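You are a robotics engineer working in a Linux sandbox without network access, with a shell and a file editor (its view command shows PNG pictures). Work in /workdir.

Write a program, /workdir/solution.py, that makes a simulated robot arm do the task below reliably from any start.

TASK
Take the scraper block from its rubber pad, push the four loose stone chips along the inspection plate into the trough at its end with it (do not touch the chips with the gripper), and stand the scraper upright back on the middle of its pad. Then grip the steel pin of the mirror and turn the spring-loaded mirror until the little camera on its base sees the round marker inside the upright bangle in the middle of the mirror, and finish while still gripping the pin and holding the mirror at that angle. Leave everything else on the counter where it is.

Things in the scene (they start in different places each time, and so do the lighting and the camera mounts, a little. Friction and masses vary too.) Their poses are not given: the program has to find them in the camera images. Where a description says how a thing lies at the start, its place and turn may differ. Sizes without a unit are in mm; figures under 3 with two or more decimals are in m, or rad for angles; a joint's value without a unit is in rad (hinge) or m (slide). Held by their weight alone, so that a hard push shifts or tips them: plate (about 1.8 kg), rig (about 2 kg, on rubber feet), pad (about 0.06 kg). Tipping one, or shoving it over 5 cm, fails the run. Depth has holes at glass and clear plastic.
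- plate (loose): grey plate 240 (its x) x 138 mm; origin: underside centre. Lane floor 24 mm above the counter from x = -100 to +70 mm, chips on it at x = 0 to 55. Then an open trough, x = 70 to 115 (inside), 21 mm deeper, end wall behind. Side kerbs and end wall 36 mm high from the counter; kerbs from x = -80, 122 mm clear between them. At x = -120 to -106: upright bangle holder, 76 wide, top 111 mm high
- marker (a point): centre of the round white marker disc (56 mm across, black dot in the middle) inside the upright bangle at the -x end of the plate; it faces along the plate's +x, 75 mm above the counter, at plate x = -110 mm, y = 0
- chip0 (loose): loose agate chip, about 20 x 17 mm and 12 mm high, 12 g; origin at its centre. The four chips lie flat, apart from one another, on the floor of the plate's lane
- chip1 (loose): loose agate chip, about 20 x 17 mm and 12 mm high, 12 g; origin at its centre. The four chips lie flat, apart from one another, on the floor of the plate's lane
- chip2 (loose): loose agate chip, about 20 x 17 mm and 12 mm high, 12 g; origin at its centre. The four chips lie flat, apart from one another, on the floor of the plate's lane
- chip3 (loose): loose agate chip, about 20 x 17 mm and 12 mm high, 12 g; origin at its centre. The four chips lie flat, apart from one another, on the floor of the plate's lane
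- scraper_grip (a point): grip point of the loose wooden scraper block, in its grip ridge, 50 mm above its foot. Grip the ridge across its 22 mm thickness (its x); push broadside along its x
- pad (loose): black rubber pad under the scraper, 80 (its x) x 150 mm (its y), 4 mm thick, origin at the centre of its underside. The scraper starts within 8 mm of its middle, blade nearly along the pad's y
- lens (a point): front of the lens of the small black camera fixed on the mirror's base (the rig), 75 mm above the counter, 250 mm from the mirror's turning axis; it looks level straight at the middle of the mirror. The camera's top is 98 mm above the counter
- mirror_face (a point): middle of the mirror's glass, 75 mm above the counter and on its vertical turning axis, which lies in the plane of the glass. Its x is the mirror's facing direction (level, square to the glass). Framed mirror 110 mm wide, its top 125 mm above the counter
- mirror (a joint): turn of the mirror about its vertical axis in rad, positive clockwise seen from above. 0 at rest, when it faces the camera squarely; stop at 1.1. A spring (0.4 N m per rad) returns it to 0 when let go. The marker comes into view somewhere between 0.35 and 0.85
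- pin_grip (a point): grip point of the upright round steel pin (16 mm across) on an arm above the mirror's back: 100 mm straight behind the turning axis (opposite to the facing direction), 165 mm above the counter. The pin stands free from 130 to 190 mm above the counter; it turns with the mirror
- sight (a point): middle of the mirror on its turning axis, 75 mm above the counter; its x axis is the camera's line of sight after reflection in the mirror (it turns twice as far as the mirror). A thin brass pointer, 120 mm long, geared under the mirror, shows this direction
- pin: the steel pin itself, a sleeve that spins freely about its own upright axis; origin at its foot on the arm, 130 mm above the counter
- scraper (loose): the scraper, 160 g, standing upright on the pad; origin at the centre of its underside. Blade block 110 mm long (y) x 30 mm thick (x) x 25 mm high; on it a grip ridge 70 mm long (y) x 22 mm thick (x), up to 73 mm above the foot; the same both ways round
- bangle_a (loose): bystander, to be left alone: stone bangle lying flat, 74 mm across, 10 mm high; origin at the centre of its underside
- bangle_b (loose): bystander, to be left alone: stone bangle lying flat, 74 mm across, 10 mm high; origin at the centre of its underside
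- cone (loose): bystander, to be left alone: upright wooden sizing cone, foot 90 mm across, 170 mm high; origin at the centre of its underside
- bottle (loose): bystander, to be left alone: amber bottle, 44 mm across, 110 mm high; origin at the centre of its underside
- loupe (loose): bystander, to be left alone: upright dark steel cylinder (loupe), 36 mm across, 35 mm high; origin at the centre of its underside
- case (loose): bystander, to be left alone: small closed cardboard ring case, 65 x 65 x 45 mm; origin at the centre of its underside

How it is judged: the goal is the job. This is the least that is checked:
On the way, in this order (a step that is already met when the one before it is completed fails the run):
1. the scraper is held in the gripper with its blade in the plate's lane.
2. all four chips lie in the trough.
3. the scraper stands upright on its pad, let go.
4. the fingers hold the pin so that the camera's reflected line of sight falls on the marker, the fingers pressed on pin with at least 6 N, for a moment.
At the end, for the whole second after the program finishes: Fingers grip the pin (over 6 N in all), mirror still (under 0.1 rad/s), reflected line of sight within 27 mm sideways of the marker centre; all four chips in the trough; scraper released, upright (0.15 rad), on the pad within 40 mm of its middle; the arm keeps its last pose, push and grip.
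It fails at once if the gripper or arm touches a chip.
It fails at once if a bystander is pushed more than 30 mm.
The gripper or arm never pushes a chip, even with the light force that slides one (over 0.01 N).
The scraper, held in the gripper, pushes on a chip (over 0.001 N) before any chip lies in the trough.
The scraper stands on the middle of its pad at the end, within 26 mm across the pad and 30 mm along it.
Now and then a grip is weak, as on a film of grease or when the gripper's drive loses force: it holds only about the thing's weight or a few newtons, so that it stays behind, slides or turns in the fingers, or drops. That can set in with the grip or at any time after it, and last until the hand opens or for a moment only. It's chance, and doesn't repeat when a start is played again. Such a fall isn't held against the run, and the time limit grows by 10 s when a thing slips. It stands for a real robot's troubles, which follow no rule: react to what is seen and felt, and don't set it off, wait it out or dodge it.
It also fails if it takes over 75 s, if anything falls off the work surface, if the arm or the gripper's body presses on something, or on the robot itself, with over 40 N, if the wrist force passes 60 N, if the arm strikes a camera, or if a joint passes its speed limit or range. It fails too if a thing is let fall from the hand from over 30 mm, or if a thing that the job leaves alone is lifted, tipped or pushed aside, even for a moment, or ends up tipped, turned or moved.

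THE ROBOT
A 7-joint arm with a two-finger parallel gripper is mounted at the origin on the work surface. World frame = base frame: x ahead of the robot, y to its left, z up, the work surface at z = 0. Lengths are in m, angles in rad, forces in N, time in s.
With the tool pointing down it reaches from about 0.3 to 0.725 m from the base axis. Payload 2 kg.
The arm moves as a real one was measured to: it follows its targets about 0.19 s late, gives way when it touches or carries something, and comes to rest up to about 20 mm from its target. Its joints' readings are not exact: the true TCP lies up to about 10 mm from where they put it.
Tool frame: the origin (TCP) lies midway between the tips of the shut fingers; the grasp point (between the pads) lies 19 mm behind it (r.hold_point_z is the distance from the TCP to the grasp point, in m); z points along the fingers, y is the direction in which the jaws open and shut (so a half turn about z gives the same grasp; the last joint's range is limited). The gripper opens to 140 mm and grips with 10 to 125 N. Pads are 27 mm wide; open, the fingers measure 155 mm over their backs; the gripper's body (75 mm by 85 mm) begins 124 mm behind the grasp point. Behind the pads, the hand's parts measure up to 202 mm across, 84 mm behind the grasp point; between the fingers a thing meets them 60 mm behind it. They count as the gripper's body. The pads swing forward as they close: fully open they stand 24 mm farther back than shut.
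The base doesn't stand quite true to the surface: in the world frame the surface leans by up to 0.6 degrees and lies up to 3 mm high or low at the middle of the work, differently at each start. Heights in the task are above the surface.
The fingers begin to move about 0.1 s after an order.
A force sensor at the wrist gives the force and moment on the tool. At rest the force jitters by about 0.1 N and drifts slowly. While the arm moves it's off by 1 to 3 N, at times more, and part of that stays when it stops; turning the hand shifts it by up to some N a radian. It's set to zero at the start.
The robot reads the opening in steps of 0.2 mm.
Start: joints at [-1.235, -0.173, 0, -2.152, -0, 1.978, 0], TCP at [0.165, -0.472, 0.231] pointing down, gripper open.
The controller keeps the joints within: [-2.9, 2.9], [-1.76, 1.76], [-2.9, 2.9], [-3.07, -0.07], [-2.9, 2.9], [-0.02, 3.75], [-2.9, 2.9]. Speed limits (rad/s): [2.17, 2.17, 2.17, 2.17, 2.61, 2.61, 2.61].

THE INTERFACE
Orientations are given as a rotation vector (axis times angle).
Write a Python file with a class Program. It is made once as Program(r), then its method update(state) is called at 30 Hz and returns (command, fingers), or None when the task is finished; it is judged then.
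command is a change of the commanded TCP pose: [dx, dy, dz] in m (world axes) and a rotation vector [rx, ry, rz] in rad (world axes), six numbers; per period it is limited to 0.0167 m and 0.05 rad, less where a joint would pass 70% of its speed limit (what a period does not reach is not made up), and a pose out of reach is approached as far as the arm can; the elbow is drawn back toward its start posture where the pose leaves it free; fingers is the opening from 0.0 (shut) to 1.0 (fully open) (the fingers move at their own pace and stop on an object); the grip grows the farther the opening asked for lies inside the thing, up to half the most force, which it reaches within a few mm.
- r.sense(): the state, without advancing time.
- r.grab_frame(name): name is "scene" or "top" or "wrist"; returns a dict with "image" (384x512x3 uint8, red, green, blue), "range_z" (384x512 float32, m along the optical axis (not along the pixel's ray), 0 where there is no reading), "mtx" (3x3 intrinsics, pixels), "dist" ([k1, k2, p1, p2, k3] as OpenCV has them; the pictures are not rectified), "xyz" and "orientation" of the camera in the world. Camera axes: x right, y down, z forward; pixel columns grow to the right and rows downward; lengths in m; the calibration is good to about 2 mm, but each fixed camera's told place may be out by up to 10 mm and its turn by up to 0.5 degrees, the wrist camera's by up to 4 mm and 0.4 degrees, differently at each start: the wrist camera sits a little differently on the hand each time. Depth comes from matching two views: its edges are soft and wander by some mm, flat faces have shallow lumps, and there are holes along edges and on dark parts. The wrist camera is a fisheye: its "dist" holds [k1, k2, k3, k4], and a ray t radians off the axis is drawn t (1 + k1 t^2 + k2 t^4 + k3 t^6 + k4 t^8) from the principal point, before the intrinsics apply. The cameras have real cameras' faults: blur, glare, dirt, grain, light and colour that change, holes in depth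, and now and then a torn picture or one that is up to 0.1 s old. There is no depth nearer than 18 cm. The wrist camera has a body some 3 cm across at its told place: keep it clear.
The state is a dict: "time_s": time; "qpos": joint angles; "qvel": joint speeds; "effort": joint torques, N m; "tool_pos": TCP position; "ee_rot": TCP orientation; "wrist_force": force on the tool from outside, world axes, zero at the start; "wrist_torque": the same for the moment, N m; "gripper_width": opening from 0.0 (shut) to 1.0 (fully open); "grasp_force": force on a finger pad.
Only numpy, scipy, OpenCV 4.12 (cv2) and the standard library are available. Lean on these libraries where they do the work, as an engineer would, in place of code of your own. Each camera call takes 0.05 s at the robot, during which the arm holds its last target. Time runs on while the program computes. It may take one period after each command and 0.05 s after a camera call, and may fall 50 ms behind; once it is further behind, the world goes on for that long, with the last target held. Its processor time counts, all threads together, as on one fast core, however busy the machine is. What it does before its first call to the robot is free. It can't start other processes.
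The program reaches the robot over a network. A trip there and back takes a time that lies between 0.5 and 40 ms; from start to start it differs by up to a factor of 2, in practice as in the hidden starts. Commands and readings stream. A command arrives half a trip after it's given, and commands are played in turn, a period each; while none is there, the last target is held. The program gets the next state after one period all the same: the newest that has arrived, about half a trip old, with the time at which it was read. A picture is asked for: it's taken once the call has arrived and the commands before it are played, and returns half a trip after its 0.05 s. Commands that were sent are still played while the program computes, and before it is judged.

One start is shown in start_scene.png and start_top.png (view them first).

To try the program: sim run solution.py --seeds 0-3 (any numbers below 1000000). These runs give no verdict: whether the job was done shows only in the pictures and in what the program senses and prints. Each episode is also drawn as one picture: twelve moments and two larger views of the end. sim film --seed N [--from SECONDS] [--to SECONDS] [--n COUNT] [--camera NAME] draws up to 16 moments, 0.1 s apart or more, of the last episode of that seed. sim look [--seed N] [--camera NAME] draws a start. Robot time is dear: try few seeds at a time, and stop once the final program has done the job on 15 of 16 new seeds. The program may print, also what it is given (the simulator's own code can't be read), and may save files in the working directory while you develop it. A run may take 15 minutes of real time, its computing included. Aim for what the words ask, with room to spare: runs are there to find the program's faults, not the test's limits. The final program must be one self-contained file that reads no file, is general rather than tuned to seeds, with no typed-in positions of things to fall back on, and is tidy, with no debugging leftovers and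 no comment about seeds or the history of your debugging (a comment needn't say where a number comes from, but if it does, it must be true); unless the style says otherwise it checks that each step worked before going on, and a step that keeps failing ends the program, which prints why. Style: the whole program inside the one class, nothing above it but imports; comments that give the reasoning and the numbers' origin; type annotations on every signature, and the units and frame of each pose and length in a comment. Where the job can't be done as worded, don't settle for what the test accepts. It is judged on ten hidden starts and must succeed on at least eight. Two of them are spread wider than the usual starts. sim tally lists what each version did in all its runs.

```bash
cd /workdir; ls -la; sim --help; sim run --help; sim film --help; sim look --help; nproc; python3 -c "import cv2,scipy;print(cv2.__version__,scipy.__version__)"; python3 -c "import matplotlib"
```

View /workdir/start_scene.png

View /workdir/start_top.png

```text
total 452
drwxr-xr-x  3 agent agent   4096 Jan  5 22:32 .
drwxr-xr-x 23 root  root    4096 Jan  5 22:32 ..
drwxr-xr-x  2 agent agent   4096 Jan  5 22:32 pics
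-rw-r--r--  1 agent agent 258743 Jan  1  1970 start_scene.png
-rw-r--r--  1 agent agent 184439 Jan  1  1970 start_top.png
usage: sim [-h] {run,look,film,tally} ...

positional arguments:
  {run,look,film,tally}

options:
  -h, --help            show this help message and exit
usage: sim run [-h] [--seeds SEEDS] [--film] program

positional arguments:
  program

options:
  -h, --help     show this help message and exit
  --seeds SEEDS
  --film
usage: sim film [-h] [--seed SEED] [--from START] [--to STOP] [--n N]
                [--camera CAMERA]

options:
  -h, --help       show this help message and exit
  --seed SEED
  --from START
  --to STOP
  --n N
  --camera CAMERA
usage: sim look [-h] [--seed SEED] [--camera CAMERA]

options:
  -h, --help       show this help message and exit
  --seed SEED
  --camera CAMERA
4
4.12.0 1.16.1
Traceback (most recent call last):
  File "<string>", line 1, in <module>
    import matplotlib
ModuleNotFoundError: No module named 'matplotlib'
```

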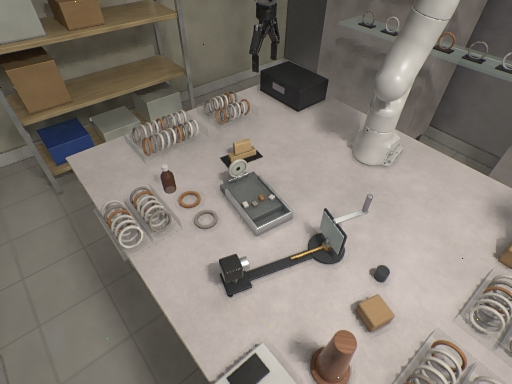

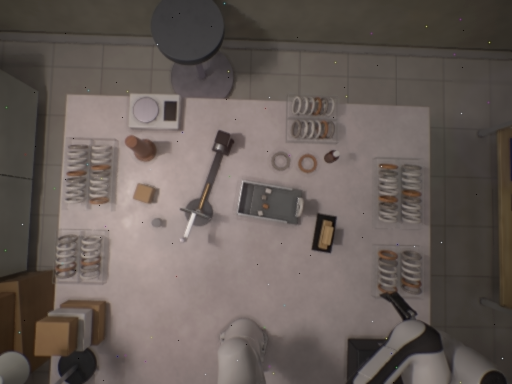

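```bash
cd /workdir; for s in 1 2 3 4 5 6 7 8; do sim look --seed $s --camera top; done; sim look --seed 1; sim look --seed 1 --camera wrist; ls pics; sim tally
```

```text
picture: /workdir/pics/look_1.png
picture: /workdir/pics/look_2.png
picture: /workdir/pics/look_3.png
picture: /workdir/pics/look_4.png
picture: /workdir/pics/look_5.png
picture: /workdir/pics/look_6.png
picture: /workdir/pics/look_7.png
picture: /workdir/pics/look_8.png
picture: /workdir/pics/look_9.png
picture: /workdir/pics/look_10.png
look_1.png
look_10.png
look_2.png
look_3.png
look_4.png
look_5.png
look_6.png
look_7.png
look_8.png
look_9.png
no runs yet
```

```bash
cd /workdir; python3 -c "
import cv2,numpy as np
I=[cv2.imread(f'pics/look_{i}.png') for i in range(1,11)]
print([i.shape for i in I])
I=[cv2.resize(i,(512,384)) for i in I]+[I[0][:384,:512]*0]*2
cv2.imwrite('m.png',np.vstack([np.hstack(I[i*3:i*3+3]) for i in range(4)]))"
```

View /workdir/m.png

```text
[(384, 512, 3), (384, 512, 3), (384, 512, 3), (384, 512, 3), (384, 512, 3), (384, 512, 3), (384, 512, 3), (384, 512, 3), (384, 512, 3), (384, 512, 3)]
```

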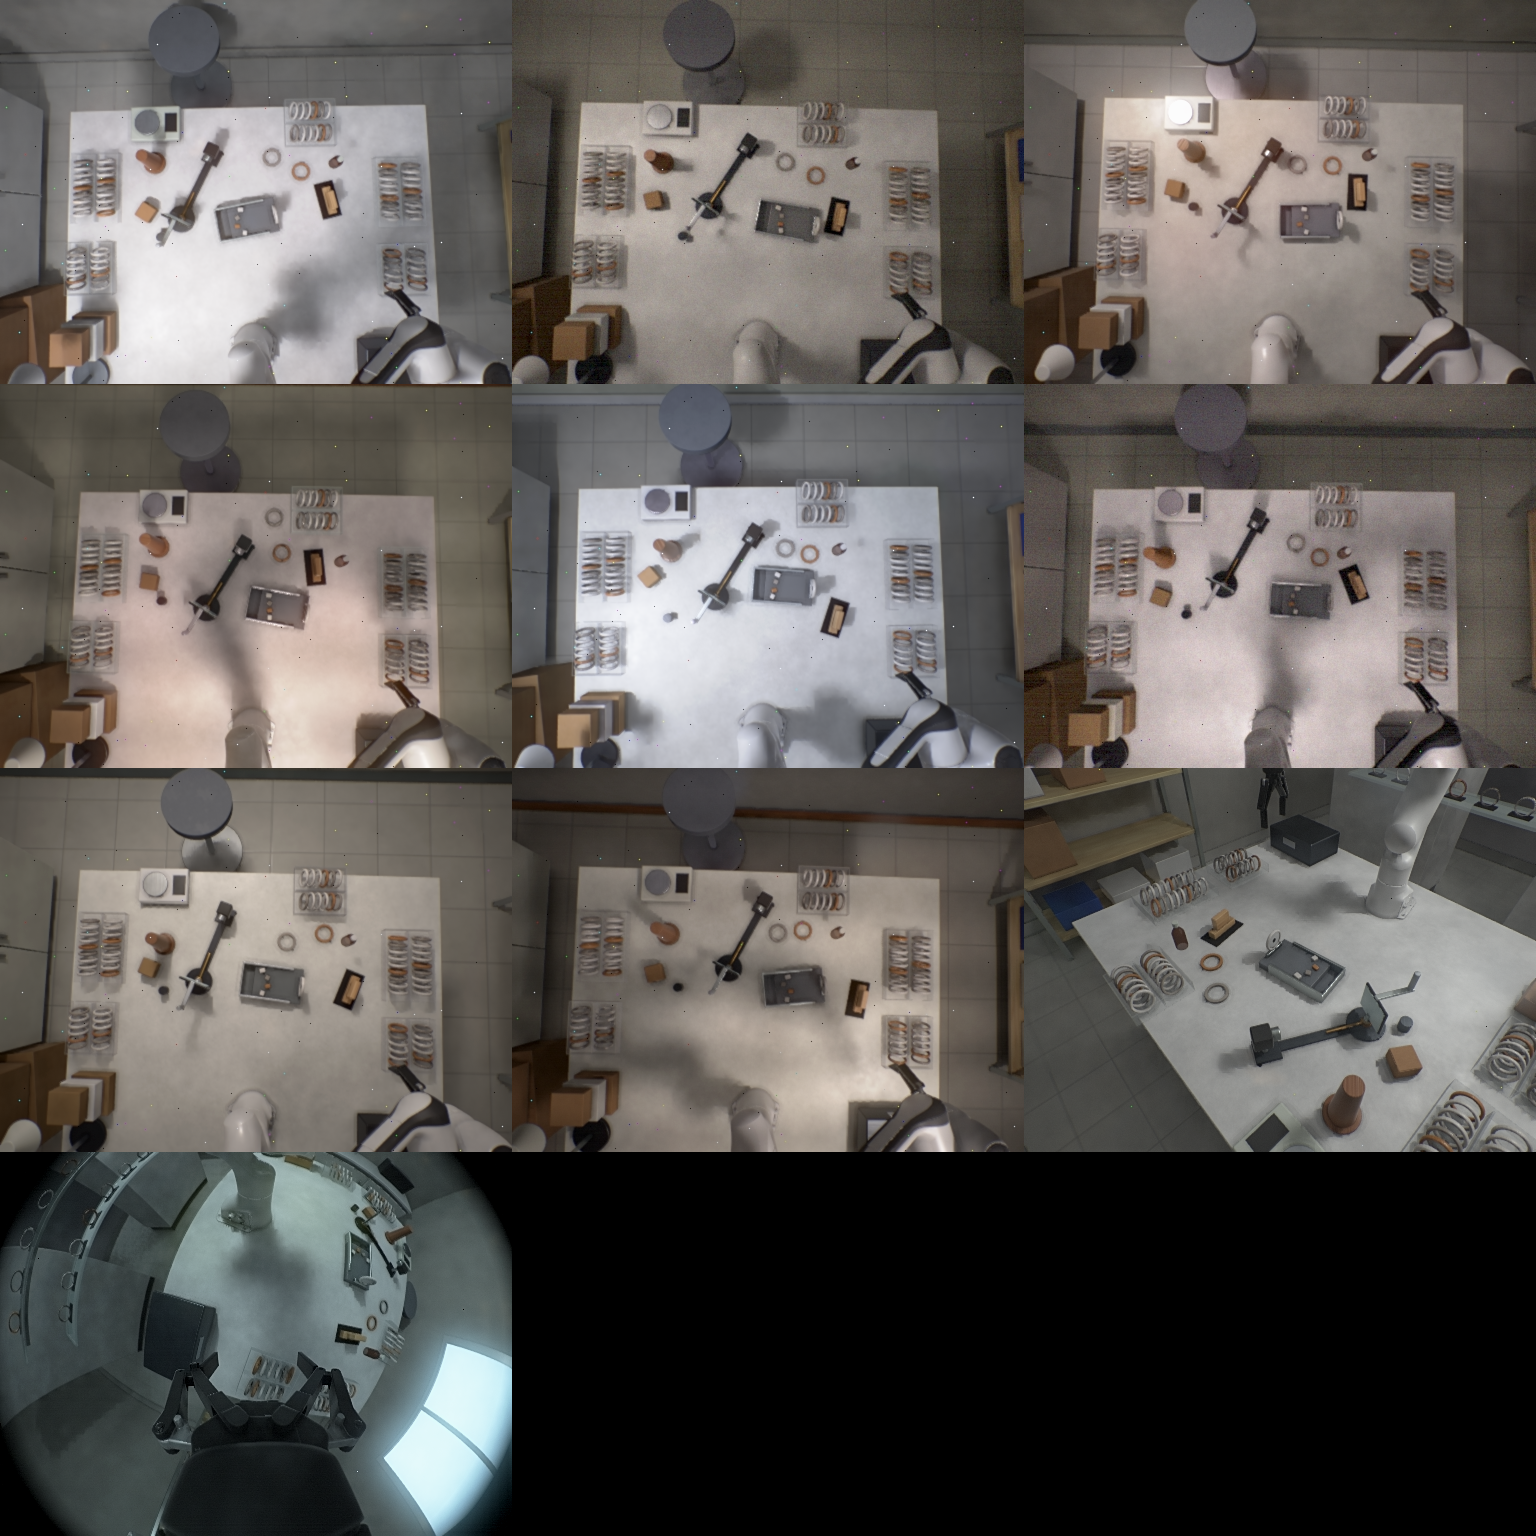

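```bash
cd /workdir; mkdir -p data; cat > p0.py <<'E'
import pickle, numpy as np, hashlib
class Program:
    def __init__(s,r): s.r=r
    def update(s,st):
        r=s.r
        d={'state':st,'hp':r.hold_point_z}
        for n in ('top','scene','wrist'): d[n]=[r.grab_frame(n) for _ in range(3)]
        h=hashlib.md5(np.array(d['top'][0]['xyz']).tobytes()).hexdigest()[:5]
        print(h, r.sense()['time_s'], [a for a in dir(r) if a[0]!='_'])
        pickle.dump(d,open(f'/workdir/data/s_{h}.pkl','wb'))
        return None
E
time sim run p0.py --seeds 0-7; ls data; python3 -c "
import pickle,glob,numpy as np
np.set_printoptions(precision=4,suppress=True)
for f in glob.glob('data/s_*')[:2]:
  d=pickle.load(open(f,'rb'));print(d['state'],d['hp'])
  for n in ('top','scene','wrist'): print(n,{k:v for k,v in d[n][0].items() if k not in('image','range_z')})
"
```

```text
seed 0: ran (2.11 s)
  peaks (forces smoothed over 0.04 s; joint_speed as a share of its limit): {'wrist_N': 0.08, 'joint_speed': 0.0}
  printed:
    dd829 0.7917 ['MotionError', 'grab_frame', 'hold_point_z', 'sense']
seed 1: ran (2.02 s)
  peaks (forces smoothed over 0.04 s; joint_speed as a share of its limit): {'wrist_N': 0.06, 'joint_speed': 0.0}
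  printed:
    30d22 0.7083 ['MotionError', 'grab_frame', 'hold_point_z', 'sense']
seed 2: ran (2.11 s)
  peaks (forces smoothed over 0.04 s; joint_speed as a share of its limit): {'wrist_N': 0.06, 'joint_speed': 0.0}
  printed:
    6bf8a 0.7917 ['MotionError', 'grab_frame', 'hold_point_z', 'sense']
seed 3: ran (2.11 s)
  peaks (forces smoothed over 0.04 s; joint_speed as a share of its limit): {'wrist_N': 0.06, 'joint_speed': 0.0}
  printed:
    0e090 0.7917 ['MotionError', 'grab_frame', 'hold_point_z', 'sense']
seed 4: ran (2.07 s)
  peaks (forces smoothed over 0.04 s; joint_speed as a share of its limit): {'wrist_N': 0.05, 'joint_speed': 0.0}
  printed:
    0c262 0.7583 ['MotionError', 'grab_frame', 'hold_point_z', 'sense']
seed 5: ran (2.11 s)
  peaks (forces smoothed over 0.04 s; joint_speed as a share of its limit): {'wrist_N': 0.08, 'joint_speed': 0.0}
  printed:
    38be6 0.7917 ['MotionError', 'grab_frame', 'hold_point_z', 'sense']
seed 6: ran (2.01 s)
  peaks (forces smoothed over 0.04 s; joint_speed as a share of its limit): {'wrist_N': 0.09, 'joint_speed': 0.0}
  printed:
    535c1 0.7 ['MotionError', 'grab_frame', 'hold_point_z', 'sense']
seed 7: ran (2.06 s)
  peaks (forces smoothed over 0.04 s; joint_speed as a share of its limit): {'wrist_N': 0.06, 'joint_speed': 0.0}
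  printed:
    38be5 0.7417 ['MotionError', 'grab_frame', 'hold_point_z', 'sense']
8 run
s_0c262.pkl
s_0e090.pkl
s_30d22.pkl
s_38be5.pkl
s_38be6.pkl
s_535c1.pkl
s_6bf8a.pkl
s_dd829.pkl
{'time_s': 0.0, 'qpos': array([-1.235 , -0.1698,  0.    , -2.1575,  0.    ,  1.978 , -0.    ]), 'qvel': array([ 0.0001,  0.0005,  0.0025, -0.0026,  0.001 ,  0.0017, -0.0016]), 'effort': array([ -0.1298, -26.4872,  -0.4611,  25.1062,   0.6374,   2.8313,
         0.0523]), 'tool_pos': array([ 0.1638, -0.4693,  0.2267]), 'ee_rot': array([-2.5569,  1.8157,  0.0123]), 'wrist_force': array([0., 0., 0.]), 'wrist_torque': array([-0.0034,  0.0023,  0.0062]), 'grasp_force': 0.0, 'gripper_width': 0.9999999999999998} 0.0188
top {'mtx': array([[314.928,   0.   , 248.756],
       [  0.   , 314.112, 193.3  ],
       [  0.   ,   0.   ,   1.   ]]), 'dist': array([-0.0514,  0.0538, -0.0002,  0.0007, -0.0175]), 'xyz': array([ 0.4769, -0.0078,  1.2621]), 'orientation': array([-2.2014,  2.1344, -0.0634])}
scene {'mtx': array([[314.16 ,   0.   , 259.564],
       [  0.   , 313.648, 193.812],
       [  0.   ,   0.   ,   1.   ]]), 'dist': array([-0.054 ,  0.0604, -0.0001,  0.0004, -0.0197]), 'xyz': array([0.9631, 0.4629, 0.766 ]), 'orientation': array([-0.9629, -2.5383,  1.0028])}
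wrist {'mtx': array([[122.  ,   0.  , 256.3 ],
       [  0.  , 121.76, 189.62],
       [  0.  ,   0.  ,   1.  ]]), 'dist': array([ 0.1013, -0.0175,  0.    ,  0.    ]), 'xyz': array([ 0.1381, -0.4034,  0.4515]), 'orientation': array([2.89  , 0.4905, 0.0519])}
{'time_s': 0.0, 'qpos': array([-1.235 , -0.1698,  0.    , -2.1575, -0.    ,  1.978 ,  0.    ]), 'qvel': array([-0.004 , -0.0014, -0.0033, -0.0002,  0.0019,  0.0055,  0.0005]), 'effort': array([ -0.0922, -26.4802,  -0.2152,  25.0469,   0.6569,   2.8831,
         0.0481]), 'tool_pos': array([ 0.1638, -0.4693,  0.2267]), 'ee_rot': array([-2.5569,  1.8157,  0.0123]), 'wrist_force': array([0., 0., 0.]), 'wrist_torque': array([-0.0016, -0.001 , -0.0024]), 'grasp_force': 0.0, 'gripper_width': 0.9999999999999998} 0.0188
top {'mtx': array([[314.928,   0.   , 248.756],
       [  0.   , 314.112, 193.3  ],
       [  0.   ,   0.   ,   1.   ]]), 'dist': array([-0.0514,  0.0538, -0.0002,  0.0007, -0.0175]), 'xyz': array([ 0.5097, -0.0051,  1.2609]), 'orientation': array([-2.1777,  2.2002, -0.0627])}
scene {'mtx': array([[314.16 ,   0.   , 259.564],
       [  0.   , 313.648, 193.812],
       [  0.   ,   0.   ,   1.   ]]), 'dist': array([-0.054 ,  0.0604, -0.0001,  0.0004, -0.0197]), 'xyz': array([0.9736, 0.4785, 0.8059]), 'orientation': array([-0.9357, -2.5443,  0.9684])}
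wrist {'mtx': array([[122.  ,   0.  , 256.3 ],
       [  0.  , 121.76, 189.62],
       [  0.  ,   0.  ,   1.  ]]), 'dist': array([ 0.1013, -0.0175,  0.    ,  0.    ]), 'xyz': array([ 0.1381, -0.4034,  0.4516]), 'orientation': array([2.89  , 0.4905, 0.0519])}

real	0m18.363s
user	0m0.034s
sys	0m0.005s
```

```bash
cd /workdir; i=0; for h in dd829 30d22 6bf8a 0e090 0c262 38be6 535c1 38be5; do mv data/s_$h.pkl data/s$i.pkl; i=$((i+1)); done
cat > u.py <<'E'
import pickle,numpy as np,cv2
from scipy.spatial.transform import Rotation as R
np.set_printoptions(precision=4,suppress=True,linewidth=170)
def rays(f):
    uv=np.stack(np.meshgrid(np.arange(512.),np.arange(384.)),-1).reshape(-1,1,2)
    if len(f['dist'])==4: n=cv2.fisheye.undistortPoints(uv,f['mtx'],f['dist'])
    else: n=cv2.undistortPoints(uv,f['mtx'],f['dist'])
    return np.dstack([n.reshape(384,512,2),np.ones((384,512))])
def cloud(f):
    P=rays(f)*f['range_z'][...,None]
    P=P@R.from_rotvec(f['orientation']).as_matrix().T+f['xyz']
    P[f['range_z']<=0]=np.nan
    return P
def proj(f,P):
    Q=(np.asarray(P,float)-f['xyz'])@R.from_rotvec(f['orientation']).as_matrix()
    sh=Q.shape[:-1];Q=Q.reshape(-1,3)
    if len(f['dist'])==4:
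        r=np.hypot(Q[:,0],Q[:,1])+1e-12;t=np.arctan2(r,Q[:,2]);k=f['dist']
        d=t*(1+k[0]*t**2+k[1]*t**4);uv=Q[:,:2]*(d/r)[:,None]*np.diag(f['mtx'])[:2]+f['mtx'][:2,2]
    else: uv=cv2.projectPoints(Q,np.zeros(3),np.zeros(3),f['mtx'],f['dist'])[0]
    return uv.reshape(*sh,2)
def hcol(z,lo=-.02,hi=.14):
    im=cv2.applyColorMap(np.uint8(np.clip((np.nan_to_num(z)-lo)/(hi-lo),0,1)*255),cv2.COLORMAP_TURBO);im[np.isnan(z)]=0;return im
def up(i,k,ip=cv2.INTER_CUBIC): return cv2.resize(np.ascontiguousarray(i),None,fx=k,fy=k,interpolation=ip)
E
python3 -c "
from u import *
d=pickle.load(open('data/s1.pkl','rb'))
st=d['state'];f=d['wrist'][0];Rt=R.from_rotvec(st['ee_rot'])
print(Rt.as_matrix());print(Rt.inv().apply(f['xyz']-st['tool_pos']));print((Rt.inv()*R.from_rotvec(f['orientation'])).as_matrix())
o=[]
for n,sl in (('top',np.s_[115:265,110:366]),('scene',np.s_[130:330,150:406])):
  f=d[n][0];o.append(np.hstack([up(f['image'][sl][...,::-1],3),up(hcol(cloud(f)[...,2])[sl],3,0)]))
f=d['wrist'][0];o.append(up(np.hstack([f['image'][...,::-1],hcol(cloud(f)[...,2])]),1.5))
cv2.imwrite('m.png',np.vstack(o))
"
```

View /workdir/m.png

```text
[[ 0.3295 -0.9441 -0.0032]
 [-0.9441 -0.3295  0.0091]
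 [-0.0096 -0.     -1.    ]]
[-0.0728  0.0026 -0.2242]
[[-0.0004  0.9754  0.2205]
 [-1.     -0.0005  0.0002]
 [ 0.0003 -0.2205  0.9754]]
```

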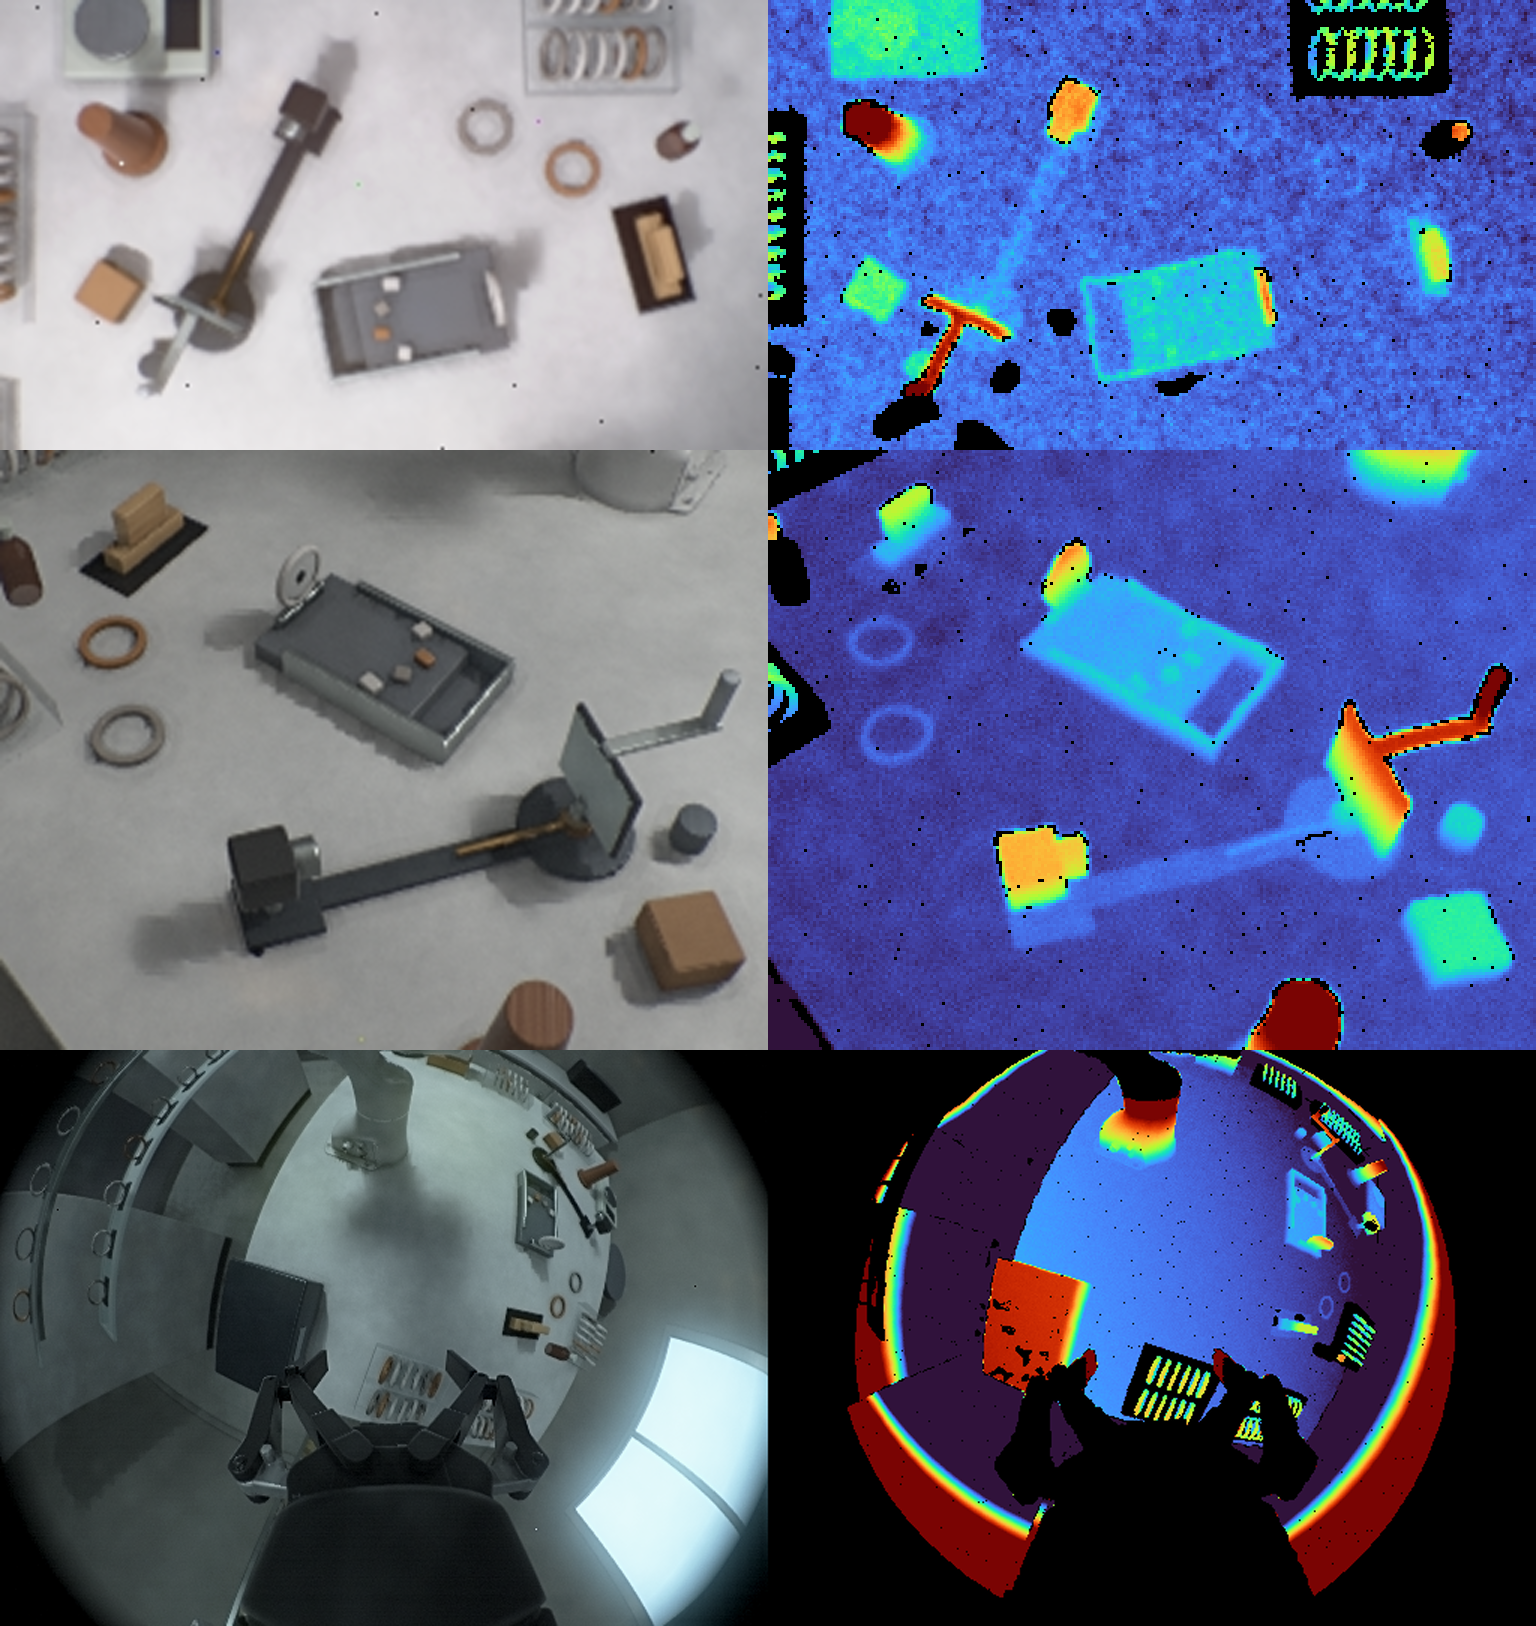

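```bash
cd /workdir; cat >> u.py <<'E'
def plane(P,box=(.25,.75,-.45,.45)):
    P=P.reshape(-1,3);P=P[np.isfinite(P[:,2])]
    Q=P[(P[:,0]>box[0])&(P[:,0]<box[1])&(P[:,1]>box[2])&(P[:,1]<box[3])&(abs(P[:,2])<.05)]
    A=np.c_[Q[:,:2]-[(box[0]+box[1])/2,(box[2]+box[3])/2],np.ones(len(Q))];k=np.ones(len(Q),bool)
    for i in range(8):
        c=np.linalg.lstsq(A[k],Q[k,2],rcond=None)[0];e=Q[:,2]-A@c;s=1.48*np.median(abs(e));k=abs(e)<2.5*s
    return c,s
E
python3 -c "
from u import *
o=[]
for i in range(8):
  d=pickle.load(open(f'data/s{i}.pkl','rb'))
  print(i,[plane(cloud(d[n][0])) for n in ('top','scene')],plane(cloud(d['wrist'][0]),(.05,.45,-.5,-.1)))
  if i<3:
    row=[]
    for n,b in (('top',(.25,.75,-.45,.45)),('scene',(.25,.75,-.45,.45)),('wrist',(.05,.45,-.5,-.1))):
      P=np.nanmean([cloud(f) for f in d[n]],0);c,s=plane(P,b);print(s)
      row.append(hcol(P[...,2]-(P[...,:2]-[(b[0]+b[1])/2,(b[2]+b[3])/2])@c[:2]-c[2],-.01,.01))
    o.append(np.hstack(row))
cv2.imwrite('m.png',np.vstack(o))
" 2>&1 | grep -v Warn
```

View /workdir/m.png

```text
0 [(array([0.0001, 0.0073, 0.0076]), np.float64(0.004732205803997087)), (array([-0.006 ,  0.0121,  0.0103]), np.float64(0.0022764031358218167))] (array([-0.0228, -0.0129, -0.0008]), np.float64(0.000975462319723089))
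0.0030280031565357423
0.0015682748207130229
0.0005965969791450639
1 [(array([-0.0083,  0.0089,  0.    ]), np.float64(0.005004962355221328)), (array([-0.0062,  0.0043, -0.0083]), np.float64(0.002365634292441455))] (array([-0.0273, -0.0179, -0.0005]), np.float64(0.0008769051205421399))
0.00317212497418737
0.0016815430779945429
0.0005237370505878666
2 [(array([0.007 , 0.0083, 0.0011]), np.float64(0.005061059741016025)), (array([ 0.0029,  0.0154, -0.0107]), np.float64(0.0024080924904135337))] (array([-0.0135, -0.007 , -0.004 ]), np.float64(0.0009622162782988129))
0.0031213686461164284
0.0016930801685258983
0.0005743364272476051
3 [(array([ 0.0106, -0.0026,  0.001 ]), np.float64(0.0050618166711936495)), (array([ 0.0114, -0.0004, -0.0057]), np.float64(0.0023053661611925347))] (array([-0.0106, -0.0152, -0.0086]), np.float64(0.0009553048507730435))
4 [(array([-0.0072, -0.0013, -0.0077]), np.float64(0.005109157707964145)), (array([-0.0102, -0.0016,  0.0089]), np.float64(0.002314530088657532))] (array([-0.0245, -0.0194, -0.0002]), np.float64(0.0009210674774170027))
5 [(array([ 0.0022,  0.0085, -0.0038]), np.float64(0.005100785823428244)), (array([-0.0032,  0.005 ,  0.0011]), np.float64(0.002335652855343604))] (array([-0.0179, -0.0069, -0.006 ]), np.float64(0.0009292244396306462))
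6 [(array([-0.0047, -0.0049,  0.003 ]), np.float64(0.0049156043450354955)), (array([-0.003 ,  0.0021,  0.0066]), np.float64(0.002233595414541991))] (array([-0.0267, -0.0162,  0.0049]), np.float64(0.000901832064796436))
7 [(array([ 0.0115,  0.0067, -0.001 ]), np.float64(0.004932473271385223)), (array([0.0005, 0.01  , 0.0004]), np.float64(0.0022669375524490155))] (array([-0.0108, -0.0108, -0.0031]), np.float64(0.0009336065371907176))
```

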